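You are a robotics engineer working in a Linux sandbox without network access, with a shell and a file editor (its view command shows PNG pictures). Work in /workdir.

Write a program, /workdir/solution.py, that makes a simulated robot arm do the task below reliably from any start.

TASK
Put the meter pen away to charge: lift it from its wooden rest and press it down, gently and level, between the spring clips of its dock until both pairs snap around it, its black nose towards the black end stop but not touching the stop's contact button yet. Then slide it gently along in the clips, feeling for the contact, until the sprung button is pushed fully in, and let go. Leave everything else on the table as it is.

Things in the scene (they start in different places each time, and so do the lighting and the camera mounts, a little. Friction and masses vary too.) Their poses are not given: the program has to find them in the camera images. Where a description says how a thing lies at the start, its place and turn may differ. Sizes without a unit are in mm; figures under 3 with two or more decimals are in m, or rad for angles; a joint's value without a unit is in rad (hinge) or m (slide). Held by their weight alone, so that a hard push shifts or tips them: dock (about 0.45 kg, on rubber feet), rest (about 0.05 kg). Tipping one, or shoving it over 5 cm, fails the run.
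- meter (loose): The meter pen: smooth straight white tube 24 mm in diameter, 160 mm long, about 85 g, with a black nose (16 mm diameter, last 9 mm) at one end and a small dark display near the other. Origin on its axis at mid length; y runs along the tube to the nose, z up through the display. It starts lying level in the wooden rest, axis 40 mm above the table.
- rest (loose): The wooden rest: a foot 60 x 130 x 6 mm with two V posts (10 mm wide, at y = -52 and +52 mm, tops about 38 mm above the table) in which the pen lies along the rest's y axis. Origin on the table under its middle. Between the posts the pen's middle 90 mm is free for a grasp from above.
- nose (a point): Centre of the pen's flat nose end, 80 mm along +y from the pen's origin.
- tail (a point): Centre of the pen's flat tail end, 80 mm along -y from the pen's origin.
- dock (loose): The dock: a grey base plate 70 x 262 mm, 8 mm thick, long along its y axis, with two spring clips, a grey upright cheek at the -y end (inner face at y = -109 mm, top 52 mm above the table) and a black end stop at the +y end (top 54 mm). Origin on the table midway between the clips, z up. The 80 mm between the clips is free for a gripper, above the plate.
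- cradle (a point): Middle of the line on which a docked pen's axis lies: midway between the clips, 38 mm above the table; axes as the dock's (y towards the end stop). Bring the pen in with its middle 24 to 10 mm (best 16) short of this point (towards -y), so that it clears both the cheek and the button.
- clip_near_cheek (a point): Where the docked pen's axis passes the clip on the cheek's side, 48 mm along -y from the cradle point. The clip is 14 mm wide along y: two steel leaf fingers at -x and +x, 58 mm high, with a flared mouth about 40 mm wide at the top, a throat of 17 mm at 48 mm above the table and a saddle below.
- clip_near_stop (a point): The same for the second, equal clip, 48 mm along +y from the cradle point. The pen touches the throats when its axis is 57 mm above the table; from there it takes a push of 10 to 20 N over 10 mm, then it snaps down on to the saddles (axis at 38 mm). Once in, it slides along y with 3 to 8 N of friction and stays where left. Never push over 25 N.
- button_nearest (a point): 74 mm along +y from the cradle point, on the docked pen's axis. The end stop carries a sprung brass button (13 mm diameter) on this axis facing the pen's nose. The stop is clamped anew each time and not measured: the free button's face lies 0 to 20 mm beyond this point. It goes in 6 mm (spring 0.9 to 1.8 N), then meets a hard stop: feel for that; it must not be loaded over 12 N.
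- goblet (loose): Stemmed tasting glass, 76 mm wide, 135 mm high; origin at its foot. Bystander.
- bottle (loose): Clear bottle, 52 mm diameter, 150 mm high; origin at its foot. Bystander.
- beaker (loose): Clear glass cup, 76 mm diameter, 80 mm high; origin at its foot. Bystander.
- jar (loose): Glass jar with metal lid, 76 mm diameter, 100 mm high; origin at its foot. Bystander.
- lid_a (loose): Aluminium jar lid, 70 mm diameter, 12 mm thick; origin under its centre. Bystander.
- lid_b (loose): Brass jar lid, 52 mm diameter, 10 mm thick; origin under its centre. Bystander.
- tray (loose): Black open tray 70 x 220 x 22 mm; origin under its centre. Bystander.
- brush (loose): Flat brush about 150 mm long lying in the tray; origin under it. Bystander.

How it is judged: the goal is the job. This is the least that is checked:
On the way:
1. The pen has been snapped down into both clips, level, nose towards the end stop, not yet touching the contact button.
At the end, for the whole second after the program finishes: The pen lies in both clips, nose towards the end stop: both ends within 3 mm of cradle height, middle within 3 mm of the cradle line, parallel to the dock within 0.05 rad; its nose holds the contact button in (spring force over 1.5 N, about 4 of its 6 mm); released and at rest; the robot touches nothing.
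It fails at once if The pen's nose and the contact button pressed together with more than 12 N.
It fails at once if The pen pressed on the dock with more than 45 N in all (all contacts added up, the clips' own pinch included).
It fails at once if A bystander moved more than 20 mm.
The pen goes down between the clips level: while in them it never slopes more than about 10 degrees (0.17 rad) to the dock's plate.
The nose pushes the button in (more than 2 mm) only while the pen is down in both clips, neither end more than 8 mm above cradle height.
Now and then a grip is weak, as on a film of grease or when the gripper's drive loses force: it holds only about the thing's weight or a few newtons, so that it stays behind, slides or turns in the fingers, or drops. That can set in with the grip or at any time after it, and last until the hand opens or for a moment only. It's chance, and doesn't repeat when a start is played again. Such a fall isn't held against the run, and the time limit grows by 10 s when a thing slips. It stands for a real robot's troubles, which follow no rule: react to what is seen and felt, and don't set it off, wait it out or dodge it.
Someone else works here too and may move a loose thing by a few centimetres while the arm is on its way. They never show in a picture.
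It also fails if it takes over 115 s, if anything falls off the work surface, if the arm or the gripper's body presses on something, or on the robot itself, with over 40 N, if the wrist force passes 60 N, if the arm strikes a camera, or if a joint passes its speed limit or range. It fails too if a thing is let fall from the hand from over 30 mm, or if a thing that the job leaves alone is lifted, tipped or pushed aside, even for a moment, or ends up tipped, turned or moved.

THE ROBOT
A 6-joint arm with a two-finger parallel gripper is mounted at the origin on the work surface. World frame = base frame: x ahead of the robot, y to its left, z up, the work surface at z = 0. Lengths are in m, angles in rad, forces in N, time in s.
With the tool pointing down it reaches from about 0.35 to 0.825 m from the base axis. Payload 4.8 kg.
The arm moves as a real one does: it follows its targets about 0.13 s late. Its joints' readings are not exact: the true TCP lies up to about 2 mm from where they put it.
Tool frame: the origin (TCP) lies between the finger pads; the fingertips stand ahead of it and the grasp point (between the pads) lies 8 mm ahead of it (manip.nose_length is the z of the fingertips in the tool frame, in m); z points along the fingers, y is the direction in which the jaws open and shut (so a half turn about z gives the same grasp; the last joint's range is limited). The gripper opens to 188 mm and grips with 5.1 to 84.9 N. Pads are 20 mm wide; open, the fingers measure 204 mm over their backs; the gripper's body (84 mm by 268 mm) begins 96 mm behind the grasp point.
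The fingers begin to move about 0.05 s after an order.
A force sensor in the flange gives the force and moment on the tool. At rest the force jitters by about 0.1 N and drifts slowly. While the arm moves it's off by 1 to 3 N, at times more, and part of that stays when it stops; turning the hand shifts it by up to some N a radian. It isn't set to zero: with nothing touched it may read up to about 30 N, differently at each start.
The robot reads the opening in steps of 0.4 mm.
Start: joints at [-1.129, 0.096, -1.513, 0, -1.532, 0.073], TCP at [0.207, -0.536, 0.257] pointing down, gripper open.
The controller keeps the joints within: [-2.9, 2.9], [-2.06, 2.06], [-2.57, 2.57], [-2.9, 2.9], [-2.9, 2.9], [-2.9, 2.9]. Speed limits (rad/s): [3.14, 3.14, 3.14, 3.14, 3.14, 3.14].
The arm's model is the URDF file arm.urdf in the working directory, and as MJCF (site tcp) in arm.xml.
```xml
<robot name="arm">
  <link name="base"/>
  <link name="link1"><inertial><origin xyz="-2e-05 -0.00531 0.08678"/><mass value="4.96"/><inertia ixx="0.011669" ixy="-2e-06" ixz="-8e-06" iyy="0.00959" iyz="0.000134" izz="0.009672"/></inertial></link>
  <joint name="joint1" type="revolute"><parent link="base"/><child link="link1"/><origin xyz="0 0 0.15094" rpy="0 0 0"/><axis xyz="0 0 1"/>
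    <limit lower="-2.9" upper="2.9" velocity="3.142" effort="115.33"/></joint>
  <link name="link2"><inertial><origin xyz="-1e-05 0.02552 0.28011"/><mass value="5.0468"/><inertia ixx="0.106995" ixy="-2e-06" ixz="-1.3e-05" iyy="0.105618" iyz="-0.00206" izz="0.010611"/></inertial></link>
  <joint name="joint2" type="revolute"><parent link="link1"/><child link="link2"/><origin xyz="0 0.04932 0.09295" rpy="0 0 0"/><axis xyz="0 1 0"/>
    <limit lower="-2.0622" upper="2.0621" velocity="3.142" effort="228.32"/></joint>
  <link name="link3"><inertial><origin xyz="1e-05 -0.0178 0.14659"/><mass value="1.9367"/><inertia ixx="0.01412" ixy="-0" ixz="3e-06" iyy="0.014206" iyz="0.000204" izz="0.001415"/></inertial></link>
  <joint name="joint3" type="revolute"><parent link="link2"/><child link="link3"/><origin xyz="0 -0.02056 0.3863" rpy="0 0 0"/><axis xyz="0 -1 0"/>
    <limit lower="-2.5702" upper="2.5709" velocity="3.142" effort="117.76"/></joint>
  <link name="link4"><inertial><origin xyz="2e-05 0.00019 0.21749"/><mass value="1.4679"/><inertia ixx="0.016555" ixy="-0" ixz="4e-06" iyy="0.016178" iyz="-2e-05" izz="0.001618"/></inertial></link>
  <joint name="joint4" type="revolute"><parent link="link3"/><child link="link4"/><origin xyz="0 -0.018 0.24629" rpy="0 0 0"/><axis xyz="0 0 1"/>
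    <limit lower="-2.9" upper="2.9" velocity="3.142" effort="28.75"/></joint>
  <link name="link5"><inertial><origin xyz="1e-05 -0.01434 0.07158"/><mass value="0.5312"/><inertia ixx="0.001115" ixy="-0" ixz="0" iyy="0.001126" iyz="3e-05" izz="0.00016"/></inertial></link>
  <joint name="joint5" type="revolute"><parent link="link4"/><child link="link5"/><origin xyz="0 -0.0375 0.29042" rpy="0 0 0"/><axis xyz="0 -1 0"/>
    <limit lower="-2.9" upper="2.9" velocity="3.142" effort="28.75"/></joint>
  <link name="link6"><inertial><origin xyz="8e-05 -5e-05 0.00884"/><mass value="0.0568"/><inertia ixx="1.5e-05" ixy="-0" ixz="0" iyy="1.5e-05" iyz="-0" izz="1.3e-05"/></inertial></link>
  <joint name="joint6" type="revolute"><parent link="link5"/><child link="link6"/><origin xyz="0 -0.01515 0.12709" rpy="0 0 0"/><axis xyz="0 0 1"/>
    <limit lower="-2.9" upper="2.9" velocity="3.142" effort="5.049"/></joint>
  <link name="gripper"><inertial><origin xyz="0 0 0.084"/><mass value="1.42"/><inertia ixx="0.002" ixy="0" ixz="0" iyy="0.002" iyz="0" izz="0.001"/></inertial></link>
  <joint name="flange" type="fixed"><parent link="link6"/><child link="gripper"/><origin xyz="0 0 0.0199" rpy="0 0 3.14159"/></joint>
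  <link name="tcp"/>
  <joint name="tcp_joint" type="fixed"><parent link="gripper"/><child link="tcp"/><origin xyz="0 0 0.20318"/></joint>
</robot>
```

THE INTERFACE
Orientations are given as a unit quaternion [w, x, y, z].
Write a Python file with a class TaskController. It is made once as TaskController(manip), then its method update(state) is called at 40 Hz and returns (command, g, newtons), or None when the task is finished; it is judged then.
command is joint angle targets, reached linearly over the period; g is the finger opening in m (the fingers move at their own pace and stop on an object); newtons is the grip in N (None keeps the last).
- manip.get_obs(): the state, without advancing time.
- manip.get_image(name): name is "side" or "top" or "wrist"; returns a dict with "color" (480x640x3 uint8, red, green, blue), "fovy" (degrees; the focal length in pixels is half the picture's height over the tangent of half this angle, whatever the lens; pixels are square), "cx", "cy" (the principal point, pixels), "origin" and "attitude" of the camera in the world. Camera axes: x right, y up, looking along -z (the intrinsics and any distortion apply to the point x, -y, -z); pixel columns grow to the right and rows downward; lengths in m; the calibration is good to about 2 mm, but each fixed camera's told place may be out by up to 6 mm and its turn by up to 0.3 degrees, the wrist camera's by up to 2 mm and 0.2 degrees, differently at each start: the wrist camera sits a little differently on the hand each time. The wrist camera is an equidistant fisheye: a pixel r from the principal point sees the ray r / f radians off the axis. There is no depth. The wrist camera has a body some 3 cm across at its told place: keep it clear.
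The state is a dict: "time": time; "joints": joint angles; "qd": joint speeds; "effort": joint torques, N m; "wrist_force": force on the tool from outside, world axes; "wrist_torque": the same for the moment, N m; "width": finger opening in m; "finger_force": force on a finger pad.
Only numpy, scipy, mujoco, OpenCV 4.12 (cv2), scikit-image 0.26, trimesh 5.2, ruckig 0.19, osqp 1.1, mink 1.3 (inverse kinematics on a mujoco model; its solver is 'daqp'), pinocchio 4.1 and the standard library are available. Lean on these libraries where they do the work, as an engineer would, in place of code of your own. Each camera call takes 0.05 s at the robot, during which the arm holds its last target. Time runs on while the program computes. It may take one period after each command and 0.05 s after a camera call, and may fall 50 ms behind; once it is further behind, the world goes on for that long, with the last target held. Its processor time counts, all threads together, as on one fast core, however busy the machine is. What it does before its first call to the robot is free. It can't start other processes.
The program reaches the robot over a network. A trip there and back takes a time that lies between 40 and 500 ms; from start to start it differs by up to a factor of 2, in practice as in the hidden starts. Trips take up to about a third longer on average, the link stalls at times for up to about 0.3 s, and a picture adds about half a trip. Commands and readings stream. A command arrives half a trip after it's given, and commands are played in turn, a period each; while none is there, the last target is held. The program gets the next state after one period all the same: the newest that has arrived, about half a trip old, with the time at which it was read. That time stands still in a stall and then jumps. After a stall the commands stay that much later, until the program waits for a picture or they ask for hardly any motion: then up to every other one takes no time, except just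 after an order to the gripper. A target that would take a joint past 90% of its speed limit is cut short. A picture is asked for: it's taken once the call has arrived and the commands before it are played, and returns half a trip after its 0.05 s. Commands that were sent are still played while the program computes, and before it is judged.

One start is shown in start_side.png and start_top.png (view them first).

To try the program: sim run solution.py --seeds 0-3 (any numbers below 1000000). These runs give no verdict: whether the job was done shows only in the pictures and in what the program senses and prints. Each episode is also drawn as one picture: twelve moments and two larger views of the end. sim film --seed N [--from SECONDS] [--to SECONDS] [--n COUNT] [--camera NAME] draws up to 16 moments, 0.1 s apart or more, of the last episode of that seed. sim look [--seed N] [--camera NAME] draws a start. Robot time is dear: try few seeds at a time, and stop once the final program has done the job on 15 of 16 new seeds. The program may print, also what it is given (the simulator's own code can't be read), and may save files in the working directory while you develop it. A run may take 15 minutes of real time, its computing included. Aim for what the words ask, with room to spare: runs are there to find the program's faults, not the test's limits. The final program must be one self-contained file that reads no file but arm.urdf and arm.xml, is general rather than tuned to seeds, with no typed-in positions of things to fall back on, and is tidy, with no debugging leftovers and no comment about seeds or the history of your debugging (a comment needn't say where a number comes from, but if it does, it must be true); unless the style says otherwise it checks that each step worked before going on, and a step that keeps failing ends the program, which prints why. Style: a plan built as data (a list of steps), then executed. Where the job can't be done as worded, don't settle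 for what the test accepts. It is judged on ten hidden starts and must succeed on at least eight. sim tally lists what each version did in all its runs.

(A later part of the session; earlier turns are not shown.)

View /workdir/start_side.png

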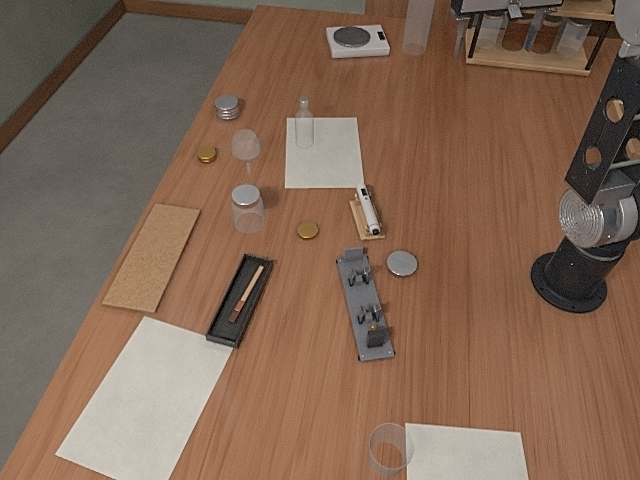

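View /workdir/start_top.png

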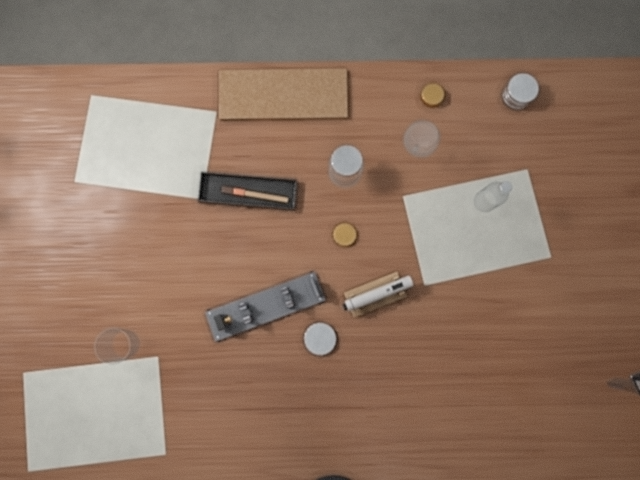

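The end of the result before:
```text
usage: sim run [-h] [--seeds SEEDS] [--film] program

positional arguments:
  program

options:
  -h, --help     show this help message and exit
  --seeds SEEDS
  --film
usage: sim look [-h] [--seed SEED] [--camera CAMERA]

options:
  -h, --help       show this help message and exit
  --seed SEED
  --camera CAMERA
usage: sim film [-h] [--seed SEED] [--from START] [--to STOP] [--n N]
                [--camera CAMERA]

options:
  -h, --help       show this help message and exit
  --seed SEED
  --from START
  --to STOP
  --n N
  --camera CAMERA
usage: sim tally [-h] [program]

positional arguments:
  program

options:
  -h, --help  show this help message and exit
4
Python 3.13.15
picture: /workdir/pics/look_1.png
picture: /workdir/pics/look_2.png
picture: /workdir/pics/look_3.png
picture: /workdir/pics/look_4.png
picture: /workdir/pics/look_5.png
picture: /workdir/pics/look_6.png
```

```bash
cd /workdir; python -c "
import cv2,numpy as np
ims=[cv2.imread(f'pics/look_{i}.png') for i in range(1,7)]
print(ims[0].shape)
cv2.imwrite('m.png',np.vstack([np.hstack(ims[i:i+2]) for i in (0,2,4)]))"
```

View /workdir/m.png

```text
(480, 640, 3)
```

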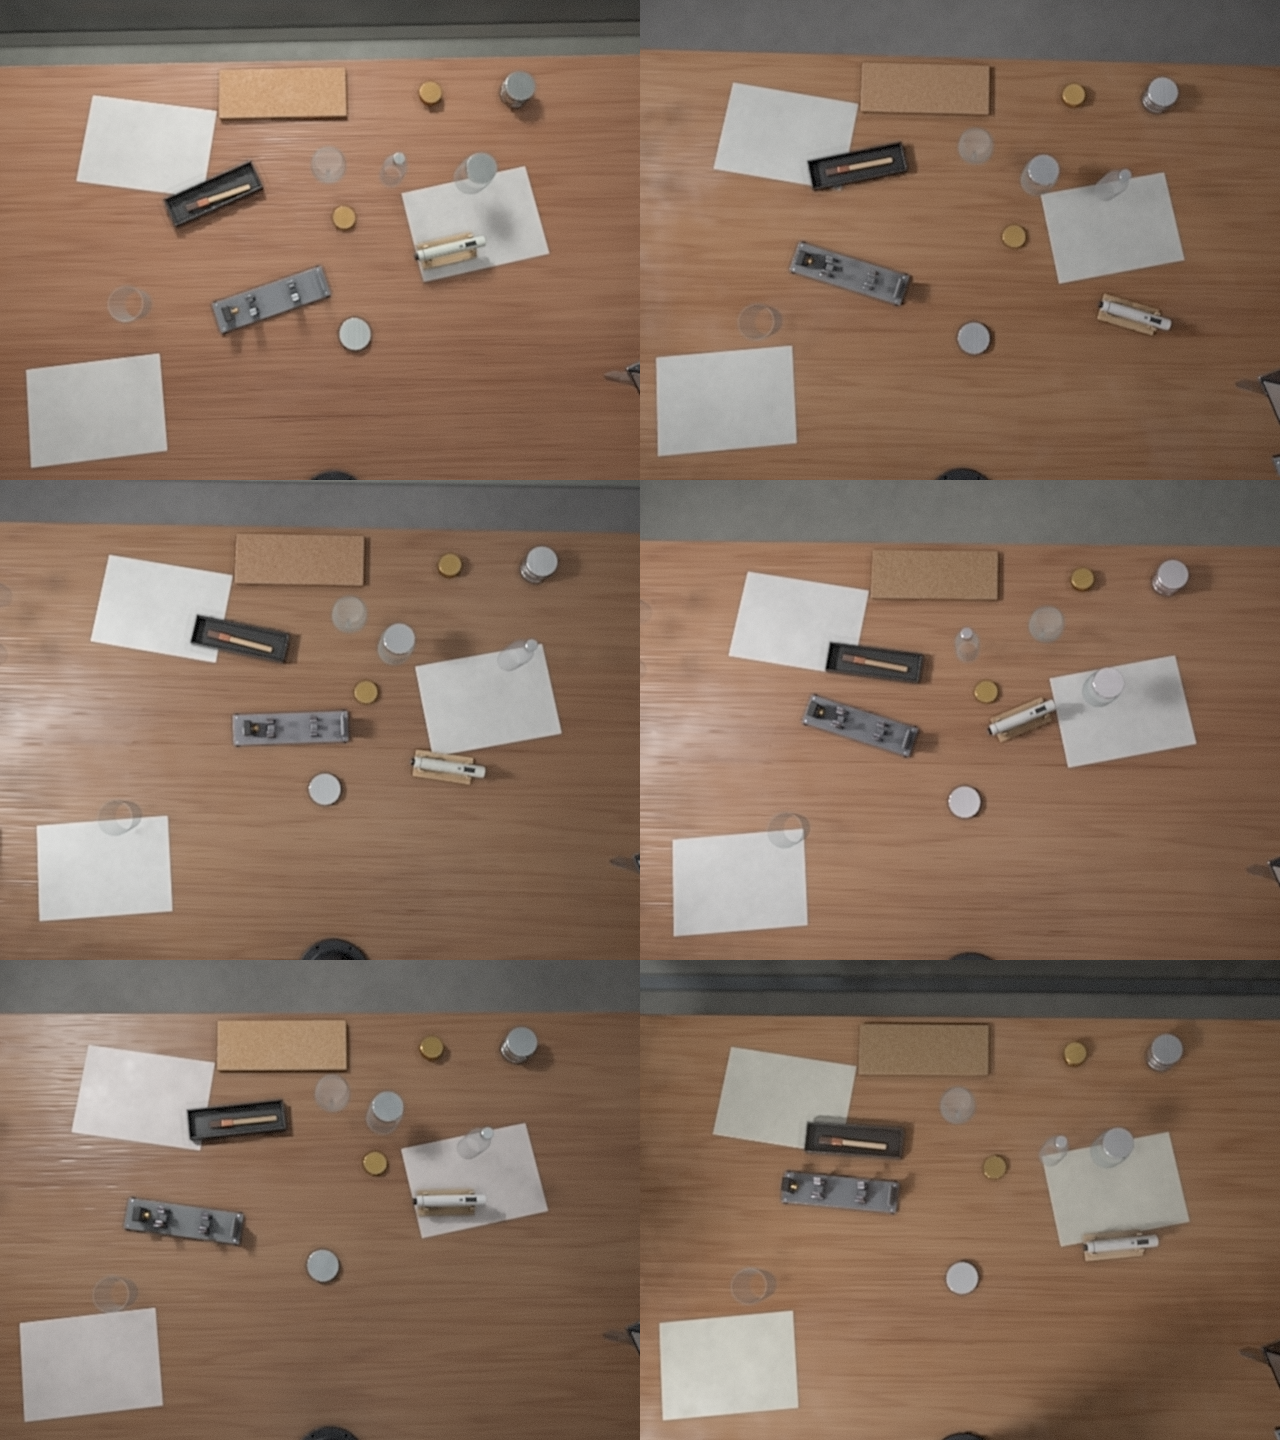

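```bash
cd /workdir; mkdir -p data; cat > probe0.py <<'E'
import numpy as np, pickle, time
class TaskController:
    def __init__(s, manip):
        s.m=manip
        print([a for a in dir(manip) if not a.startswith('_')], manip.nose_length)
        st=manip.get_obs(); print(st)
        d={}
        for n in ('top','side','wrist'):
            d[n]=manip.get_image(n); print(n,{k:v for k,v in d[n].items() if k!='color'}, manip.get_obs()['time'])
        d['st']=st
        pickle.dump(d,open('data/p0.pkl','wb'))
    def update(s,st):
        return None
E
sim run probe0.py --seeds 0; python -c "
import pickle,cv2
d=pickle.load(open('data/p0.pkl','rb'));cv2.imwrite('m.png',d['wrist']['color'][...,::-1])"
```

View /workdir/m.png

```text
seed 0: ran (2.24 s)
  peaks (forces smoothed over 0.04 s; joint_speed as a share of its limit): {'wrist_N': 2.22, 'joint_speed': 0.01}
  printed:
    ['IKError', 'get_image', 'get_obs', 'nose_length'] 0.019
    {'time': 0.0, 'joints': array([-1.12950385,  0.10089672, -1.51942552,  0.00450697, -1.52852475,
            0.07318902]), 'qd': array([ 0.00089969, -0.00767673,  0.00955638, -0.00356741,  0.00085961,
           -0.00030904]), 'effort': array([ 1.58076221e-02, -2.23297794e+01,  1.95174577e+01, -1.24645738e+00,
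           -2.80937845e-01,  7.79497898e-03]), 'wrist_force': array([  3.510707  ,   6.53581905, -10.93398822]), 'wrist_torque': array([ 0.21097884, -0.01631071,  0.05851198]), 'finger_force': 0.0, 'width': 0.188149}
    top {'fovy': 48.50436733867828, 'cx': 325.48496238819774, 'cy': 246.6486995073808, 'origin': array([0.43579531, 0.00294747, 1.18953467]), 'attitude': array([-0.70341027, -0.03930739,  0.04098937,  0.70851168])} 0.225
    side {'fovy': 51.34004112852432, 'cx': 317.3397296469796, 'cy': 234.19961650700117, 'origin': array([0.43650969, 0.74302669, 0.9117272 ]), 'attitude': array([-0.09040348, -0.0265298 ,  0.35125129,  0.93152881])} 0.5417
    wrist {'fovy': 65.70646984690485, 'cx': 319.815238991416, 'cy': 229.70667713067428, 'origin': array([ 0.2525368 , -0.59864933,  0.43411488]), 'attitude': array([-0.18132357,  0.02001984, -0.11854356,  0.97604733])} 0.85
1 run
```

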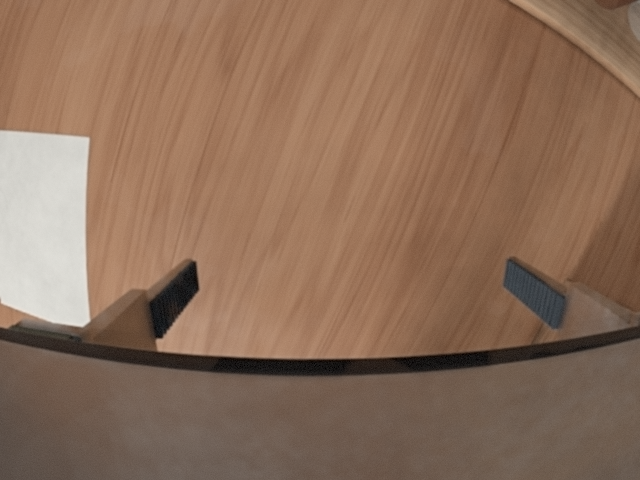

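```bash
cd /workdir; cat > t.py <<'E'
import pickle,mujoco,numpy as np
from scipy.spatial.transform import Rotation as R
np.set_printoptions(precision=4,suppress=True)
d=pickle.load(open('data/p0.pkl','rb'))
m=mujoco.MjModel.from_xml_path('arm.xml');D=mujoco.MjData(m)
D.qpos[:]=d['st']['joints'];mujoco.mj_kinematics(m,D)
p=D.site_xpos[0];Rt=D.site_xmat[0].reshape(3,3)
print(p,Rt)
Rc=R.from_quat(d['wrist']['attitude'],scalar_first=True).as_matrix()
print(Rt.T@(d['wrist']['origin']-p),Rt.T@Rc)
E
python t.py
```

```text
[ 0.208  -0.5348  0.2513] [[ 0.3597 -0.9331  0.001 ]
 [-0.9331 -0.3596  0.0085]
 [-0.0076 -0.004  -1.    ]]
[ 0.0742 -0.0193 -0.1833] [[-0.001   0.9729  0.2313]
 [ 1.      0.001   0.0002]
 [-0.      0.2313 -0.9729]]
```

```bash
cd /workdir; cat > base.py <<'E'
import numpy as np, pickle, time, mujoco, mink, ruckig, cv2
from scipy.spatial.transform import Rotation
DT=0.025
def toolR(yaw,pitch=0.):
    return Rotation.from_euler('ZYX',[yaw,pitch,np.pi]).as_matrix()
class Arm:
    def __init__(s):
        s.model=mujoco.MjModel.from_xml_path('arm.xml')
        s.cfg=mink.Configuration(s.model); s.task=mink.FrameTask('tcp','site',1.0,0.3)
    def fk(s,q):
        s.cfg.update(q); T=s.cfg.get_transform_frame_to_world('tcp','site'); return T.translation().copy(),T.rotation().as_matrix()
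    def ik(s,pose,q):
        s.cfg.update(q); s.task.set_target(mink.SE3.from_rotation_and_translation(mink.SO3.from_matrix(toolR(*pose[3:])),np.array(pose[:3])))
        for _ in range(3):
            s.cfg.integrate_inplace(mink.solve_ik(s.cfg,[s.task],1.0,'daqp',1e-9),1.0)
        return s.cfg.q.copy()
class Base:
    def __init__(s,m):
        s.m=m; s.arm=Arm(); s.st=m.get_obs(); s.q=s.st['joints'].copy()
        p,R=s.arm.fk(s.q); s.pose=np.array([*p,np.arctan2(R[1,0],R[0,0]),0]); s.g=0.188; s.n=20; s.log=[]; s.pics=[]; s.gen=s.run(); s.tag=''
    def update(s,st):
        s.st=st
        try: next(s.gen)
        except StopIteration:
            pickle.dump(dict(log=s.log,pics=s.pics),open(s.out,'wb')); return None
        s.log.append(dict(st,cmd=s.pose.copy(),qc=s.q.copy(),p=s.arm.fk(st['joints'])[0],tag=s.tag))
        return s.q,s.g,s.n
    def move(s,goal,v=0.3):
        o=ruckig.Ruckig(5,DT); i=ruckig.InputParameter(5); out=ruckig.OutputParameter(5)
        i.current_position=list(s.pose); i.target_position=list(goal); i.max_velocity=[v,v,v,1.3,0.5]; i.max_acceleration=[.8,.8,.8,3,2]; i.max_jerk=[5,5,5,20,20]; i.synchronization=ruckig.Synchronization.Phase
        while True:
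            r=o.update(i,out); out.pass_to_input(i); s.pose=np.array(out.new_position); s.q=s.arm.ik(s.pose,s.q); yield
            if r!=ruckig.Result.Working: break
    def wait(s,t):
        for _ in range(int(t/DT)): yield
    def pic(s,n):
        im=s.m.get_image(n); im['st']=s.m.get_obs(); im['name']=n; im['tag']=s.tag; im['cmd']=s.pose.copy(); s.pics.append(im); return im
def back(im,px,z):
    f=240/np.tan(np.radians(im['fovy'])/2); d=Rotation.from_quat(im['attitude'],scalar_first=True).apply([(px[0]-im['cx'])/f,-(px[1]-im['cy'])/f,-1])
    return im['origin']+d*(z-im['origin'][2])/d[2]
E
cat base.py > probe1.py; cat >> probe1.py <<'E'
class TaskController(Base):
    out='data/p1.pkl'
    def run(s):
        t=s.pic('top'); s.pic('side')
        n=back(t,(344,305),.04); e=back(t,(412,281),.04); pen=(n+e)/2; py=np.arctan2(*(n-e)[1::-1])
        a=back(t,(212,325),.008); b=back(t,(322,286),.008); dk=(a+b)/2; dy=np.arctan2(*(a-b)[1::-1])
        print(pen,py,dk,dy)
        s.g=0.07
        for z in (0.2,0.14,0.09):
            yield from s.move([dk[0],dk[1],z,dy,0]); yield from s.wait(.8); s.pic('wrist')
        yield from s.move([dk[0],dk[1],0.14,dy,0])
        for z in (0.14,0.09):
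            yield from s.move([pen[0],pen[1],z,py,0]); yield from s.wait(.8); s.pic('wrist')
        s.pic('side')
E
sim run probe1.py --seeds 0; python -c "
import pickle,cv2,numpy as np
np.set_printoptions(precision=4,suppress=True,linewidth=200)
d=pickle.load(open('data/p1.pkl','rb'));ims=[p['color'][...,::-1] for p in d['pics'][2:]]
cv2.imwrite('m.png',np.vstack([np.hstack(ims[i:i+2]) for i in (0,2,4)]))
for l in d['log'][::12]: print(round(l['time'],2),l['cmd'],(l['p']-l['cmd'][:3])*1000,l['wrist_force'],l['width'])
"
```

View /workdir/m.png

```text
seed 0: ran (15.12 s, 0.12 s of it while the program computed)
  peaks (forces smoothed over 0.04 s; joint_speed as a share of its limit): {'wrist_N': 3.98, 'joint_speed': 0.26}
  printed:
    [ 0.46587949 -0.11268675  0.04      ] 1.9004418340491522 [0.44115773 0.12897089 0.008     ] 1.9037267535082556
seed 0 drawn, picture: /workdir/pics/film_2_0.png
1 run
0.0 [ 0.208  -0.5348  0.2513 -1.2028  0.    ] [-0.0039 -0.0111  0.0009] [  3.5107   6.5358 -10.934 ] 0.188149
0.85 [ 0.2153 -0.5142  0.2497 -1.1063  0.    ] [ -7.3748 -20.3022  -0.6246] [  3.7009   5.9066 -11.726 ] 0.18003
1.13 [ 0.2405 -0.4422  0.2441 -0.7695  0.    ] [-28.8412 -77.7696   4.1866] [  3.1177   6.4212 -12.6256] 0.11401900000000001
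1.45 [ 0.2698 -0.3589  0.2377 -0.3795  0.    ] [-32.6576 -91.2131   6.3743] [  0.5189   5.3176 -12.6662] 0.070247
1.75 [ 0.2991 -0.2755  0.2312  0.0105  0.    ] [-32.0632 -94.344    6.9344] [ -1.6267   6.7626 -13.2545] 0.069894
2.05 [ 0.3283 -0.1922  0.2248  0.4005  0.    ] [-31.697  -94.3362   7.1408] [ -1.5187   3.8681 -12.3654] 0.069894
2.35 [ 0.3576 -0.1089  0.2184  0.7905  0.    ] [-31.4713 -94.2274   7.2316] [ -4.1263   1.3845 -13.1481] 0.069894
2.65 [ 0.3869 -0.0256  0.2119  1.1805  0.    ] [-32.7432 -93.7968   7.2595] [ -3.9717  -1.1785 -12.6346] 0.069894
2.95 [0.4161 0.0577 0.2055 1.5703 0.    ] [-35.1832 -93.9823   5.7721] [ -2.6835  -3.3115 -11.8907] 0.069894
3.25 [0.4376 0.1188 0.2008 1.856  0.    ] [-27.4328 -72.4213   4.2165] [ -1.2833  -5.717  -11.9361] 0.069894
3.54 [0.4412 0.129  0.2    1.9037 0.    ] [ -9.1428 -16.0058  -0.0135] [  1.1484  -5.6801 -14.3824] 0.069894
3.85 [0.4412 0.129  0.2    1.9037 0.    ] [-1.6026  0.5546 -0.4318] [  0.7227  -6.4593 -12.5202] 0.069894
4.14 [0.4412 0.129  0.2    1.9037 0.    ] [-0.4626  0.6785 -0.1048] [  0.2181  -6.3103 -12.7959] 0.069894
4.78 [0.4412 0.129  0.1972 1.9037 0.    ] [-0.0662  0.2001  2.8068] [  0.2345  -6.2683 -12.6343] 0.069894
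5.08 [0.4412 0.129  0.1566 1.9037 0.    ] [ 1.201   0.4535 43.0978] [  0.4106  -6.2977 -12.6413] 0.069894
5.38 [0.4412 0.129  0.14   1.9037 0.    ] [ 0.7857  0.2981 22.7727] [  0.7547  -5.5363 -12.7388] 0.069894
5.68 [0.4412 0.129  0.14   1.9037 0.    ] [0.1291 0.0383 0.5691] [  0.9941  -5.992  -12.2254] 0.069894
5.97 [0.4412 0.129  0.14   1.9037 0.    ] [0.1592 0.0426 0.1893] [  0.7895  -6.0509 -12.262 ] 0.069894
6.59 [0.4412 0.129  0.1392 1.9037 0.    ] [ 0.0435 -0.0042  0.893 ] [  0.9433  -5.7901 -12.6171] 0.069894
6.89 [0.4412 0.129  0.1068 1.9037 0.    ] [ 0.0435 -0.0218 32.4863] [  1.0113  -6.2012 -11.1262] 0.069894
7.19 [0.4412 0.129  0.09   1.9037 0.    ] [-0.1496 -0.0801 20.1581] [  0.8311  -5.5585 -11.7888] 0.069894
7.49 [0.4412 0.129  0.09   1.9037 0.    ] [-0.0769 -0.0591  0.3135] [  0.9502  -5.9997 -12.4572] 0.069894
7.79 [0.4412 0.129  0.09   1.9037 0.    ] [0.115  0.0164 0.1335] [  1.2027  -5.7823 -12.7445] 0.069894
8.4 [0.4412 0.129  0.0908 1.9037 0.    ] [ 0.0466 -0.0132 -0.7693] [  1.1673  -6.09   -12.5721] 0.069894
8.7 [0.4412 0.129  0.1232 1.9037 0.    ] [  0.0456  -0.0164 -33.1765] [  1.3201  -5.7924 -12.5229] 0.069894
9.02 [0.4412 0.129  0.14   1.9037 0.    ] [ -2.1224  -0.8705 -21.8389] [  0.4546  -6.1839 -11.9714] 0.069894
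9.31 [0.4432 0.1088 0.14   1.9035 0.    ] [-1.6647 20.3472 -0.827 ] [  0.7797  -6.428  -12.5867] 0.069894
9.62 [0.4514 0.0292 0.14   1.9024 0.    ] [-5.3031 82.4159  2.5725] [  3.3283  -5.2078 -12.0224] 0.069894
9.91 [ 0.4605 -0.0601  0.14    1.9012  0.    ] [ -8.6777 110.1016   1.9693] [  0.2588  -4.7334 -13.5925] 0.069894
10.2 [ 0.4656 -0.1104  0.14    1.9005  0.    ] [-9.3092 72.9854  1.2033] [ -0.0034  -4.9848 -13.5224] 0.069894
10.52 [ 0.4659 -0.1127  0.14    1.9004  0.    ] [-3.3122  4.2003  1.2774] [  0.4448  -7.8405 -12.4876] 0.069894
10.81 [ 0.4659 -0.1127  0.14    1.9004  0.    ] [-0.8515 -1.7641  0.4027] [  0.4429  -6.2857 -12.1377] 0.069894
11.11 [ 0.4659 -0.1127  0.14    1.9004  0.    ] [-0.4074 -1.2826  0.0336] [  0.2816  -5.8378 -12.6239] 0.069894
11.7 [ 0.4659 -0.1127  0.1278  1.9004  0.    ] [ 0.0033  0.1057 12.144 ] [  0.4009  -6.0565 -13.0392] 0.069894
12.03 [ 0.4659 -0.1127  0.092   1.9004  0.    ] [ 3.0605 -0.3627 40.333 ] [  0.9654  -6.8142 -11.9049] 0.069894
12.32 [ 0.4659 -0.1127  0.09    1.9004  0.    ] [0.1273 0.0946 5.2397] [  0.9689  -5.6524 -13.6749] 0.069894
12.62 [ 0.4659 -0.1127  0.09    1.9004  0.    ] [0.32   0.0572 0.294 ] [  1.0876  -5.9217 -12.2372] 0.069894
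12.92 [ 0.4659 -0.1127  0.09    1.9004  0.    ] [0.127  0.0803 0.1053] [  0.9026  -6.0185 -12.4968] 0.069894
```

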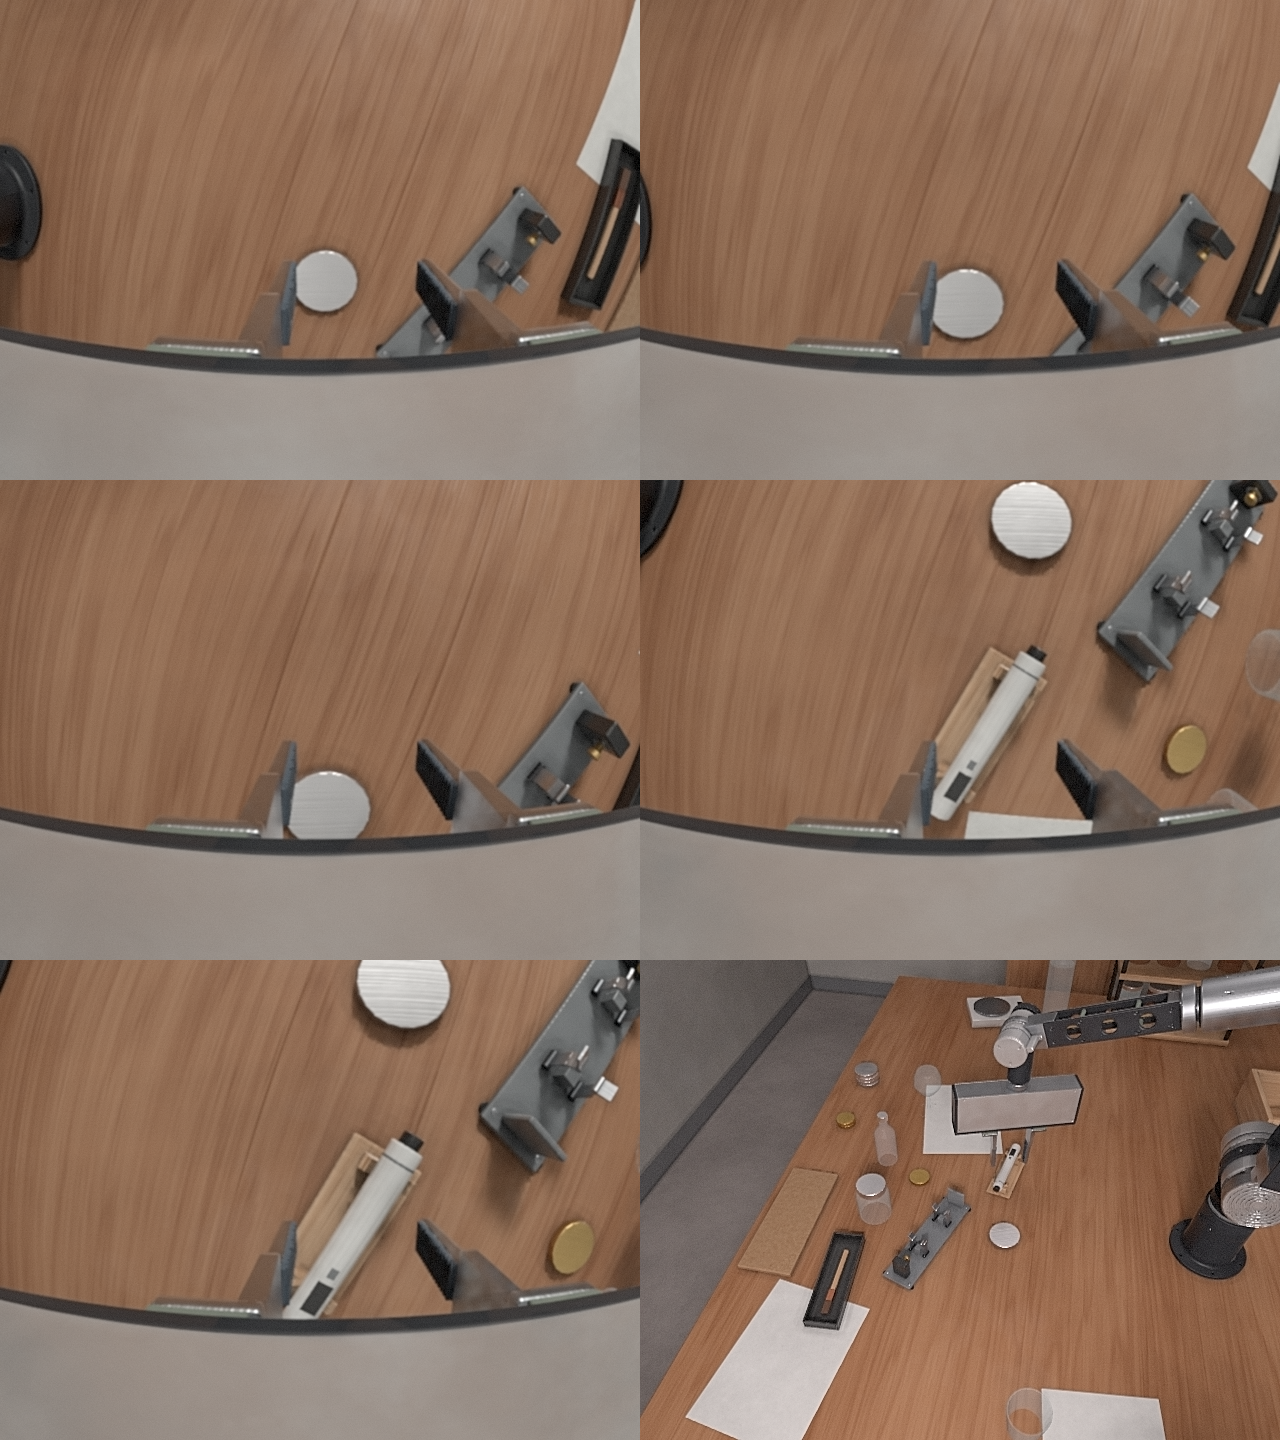

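```bash
cd /workdir; mkdir -p looks; for s in $(seq 0 39); do sim look --seed $s --camera top >/dev/null; cp $(ls -t pics/look_* | head -1) looks/top_$s.png; done; python -c "
import cv2,numpy as np
ims=[cv2.imread(f'looks/top_{i}.png')[90:390,80:580] for i in range(7,27)]
cv2.imwrite('m.png',np.vstack([np.hstack(ims[i:i+4]) for i in range(0,20,4)]))
import pickle
d=pickle.load(open('data/p1.pkl','rb'));im=d['pics'][5]['color'][...,::-1]
cv2.imwrite('m2.png',cv2.resize(im[0:350,270:640],None,fx=3.5,fy=3.5,interpolation=cv2.INTER_CUBIC))
"
```

View /workdir/m.png

View /workdir/m2.png

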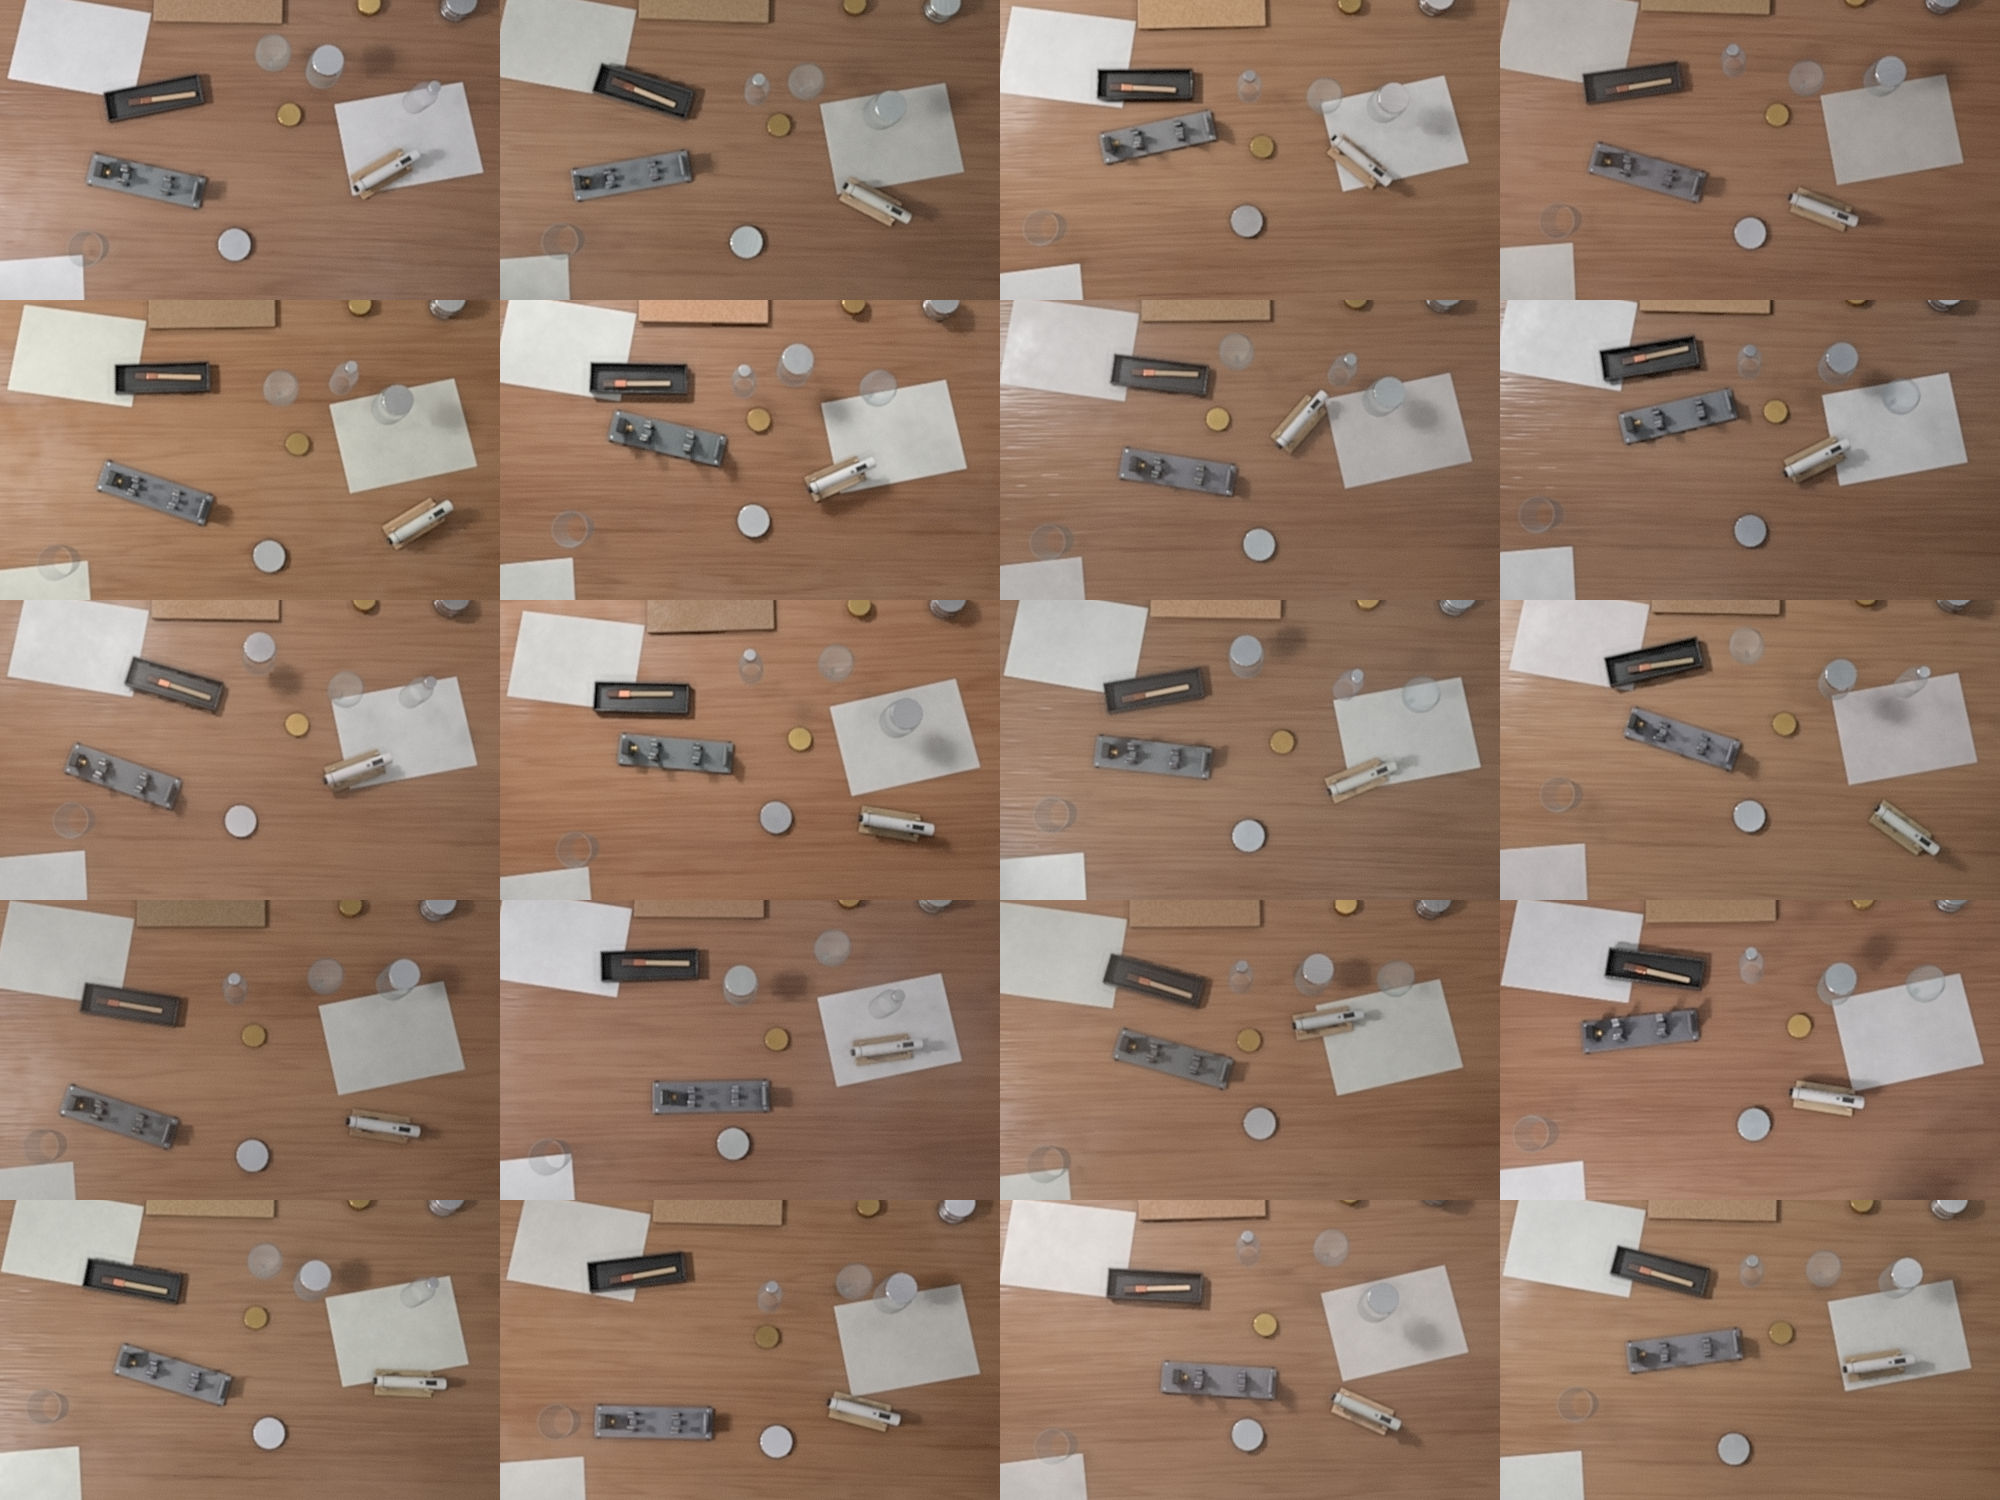

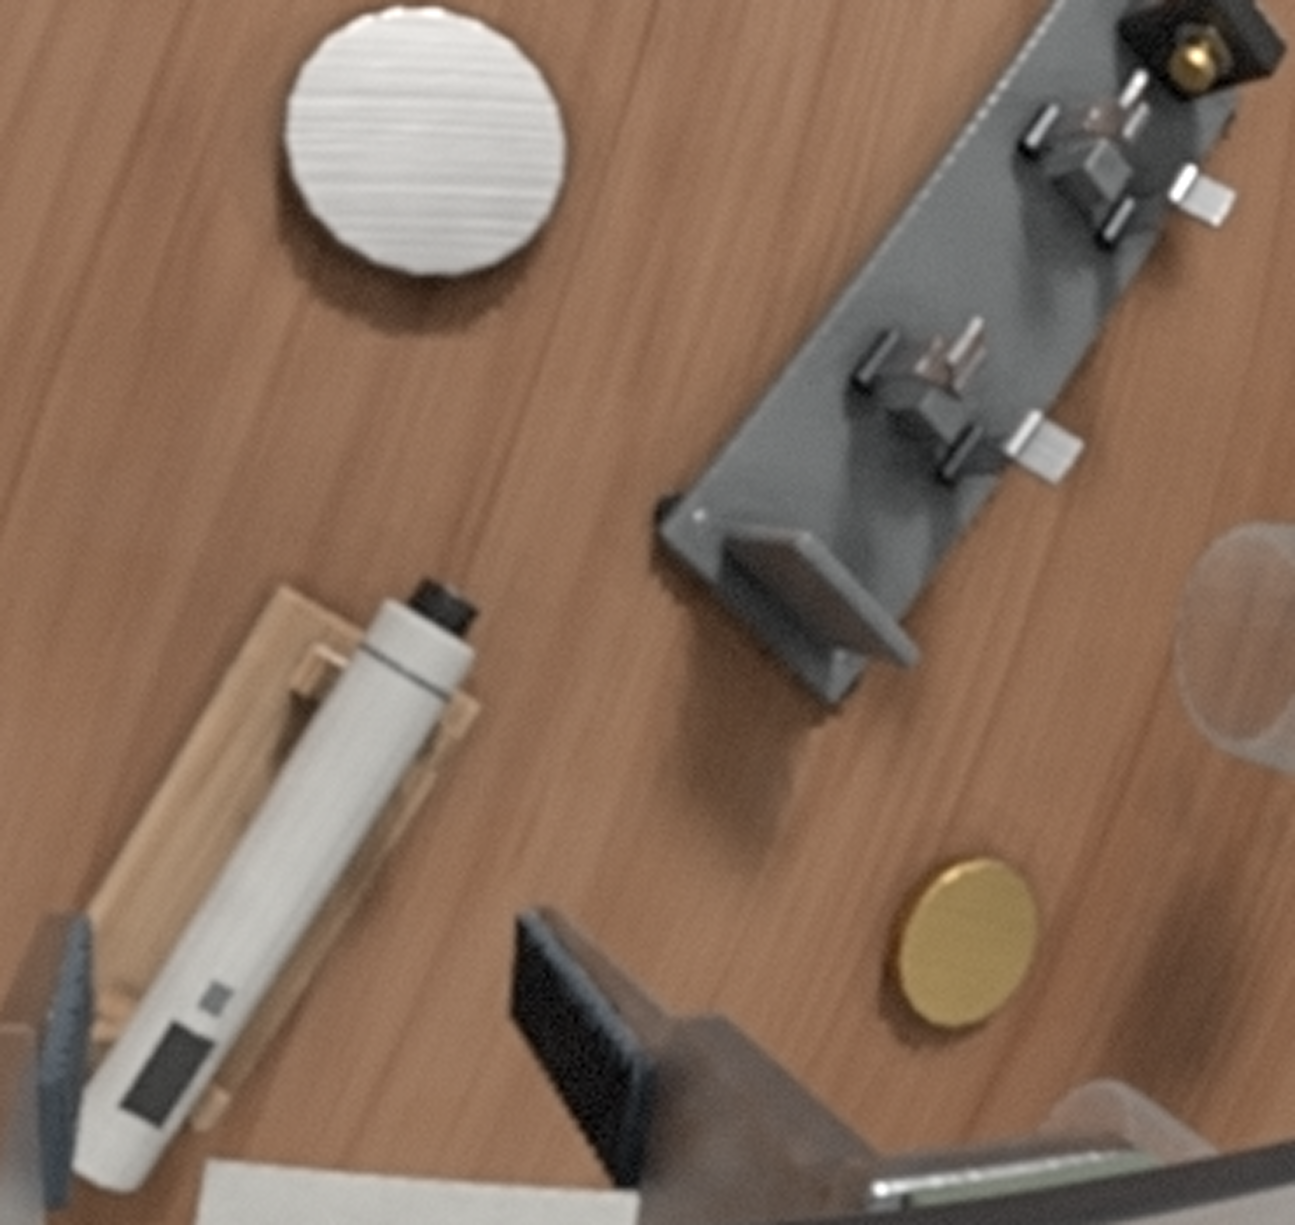

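```bash
cd /workdir; cat > vis.py <<'E'
import cv2, numpy as np
from scipy.ndimage import map_coordinates, gaussian_filter1d
from scipy.optimize import least_squares
from scipy.spatial.transform import Rotation
cv2.setNumThreads(1)
class View:
    def __init__(self, image, fisheye):
        self.rgb = image["color"].astype(np.float32)
        self.origin = np.array(image["origin"])
        self.axes = Rotation.from_quat(image["attitude"], scalar_first=True).as_matrix() * [1, -1, -1]
        self.focal = self.rgb.shape[0] / 2 / np.tan(np.radians(image["fovy"]) / 2)
        self.centre = np.array([image["cx"], image["cy"]])
        self.fisheye = fisheye
    def project(self, points):
        ray = (points - self.origin) @ self.axes
        if self.fisheye:
            radial = np.maximum(np.hypot(ray[..., 0], ray[..., 1]), 1e-9)
            scale = np.arctan2(radial, ray[..., 2]) / radial
        else:
            scale = 1 / ray[..., 2]
        return self.centre + self.focal * ray[..., :2] * scale[..., None]
    def plan(self, centre, yaw, z, half, step):
        u=np.arange(-half[0],half[0],step); v=np.arange(-half[1],half[1],step)
        U,V=np.meshgrid(u,v); c,s=np.cos(yaw),np.sin(yaw)
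        P=np.stack([centre[0]+c*U+s*V,centre[1]+s*U-c*V,np.full_like(U,z)],-1)
        px=self.project(P).astype(np.float32)
        return cv2.remap(self.rgb,px[...,0],px[...,1],cv2.INTER_CUBIC)
E
cat > t.py <<'E'
import pickle
from vis import *
from base import Arm
np.set_printoptions(precision=5,suppress=True)
d=pickle.load(open('data/p1.pkl','rb'));A=Arm()
for p in d['pics'][2:7]:
    t,R=A.fk(p['st']['joints']);v=View(p,True);print(R.T@(v.origin-t),(R.T@v.axes)[:,2],p['st']['time'])
out=[]
for i,f in ((0,False),(5,True),(6,True)):
    v=View(d['pics'][i],f)
    out.append(v.plan((.47,-.11),1.4,.04,(.12,.06),.00025))
o2=[]
for i,f in ((0,False),(2,True),(5,True)):
    v=View(d['pics'][i],f)
    o2.append(v.plan((.56,.12),1.25,.008,(.18,.09),.000375))
cv2.imwrite('m.png',np.hstack([np.vstack(out),np.vstack(o2)])[...,::-1])
E
python t.py
```

View /workdir/m.png

```text
[ 0.07448 -0.01934 -0.18375] [-0.23065  0.00003  0.97304] 4.6583
[ 0.07423 -0.01927 -0.18377] [-0.23065 -0.00011  0.97304] 6.5167
[ 0.07422 -0.01927 -0.18377] [-0.23065 -0.0001   0.97304] 8.3333
[ 0.07397 -0.01942 -0.18376] [-0.23107 -0.00047  0.97294] 11.4833
[ 0.07422 -0.01928 -0.18376] [-0.23065 -0.00013  0.97304] 13.2917
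[ WARN:0@3.778] global loadsave.cpp:1063 imwrite_ Unsupported depth image for selected encoder is fallbacked to CV_8U.
```

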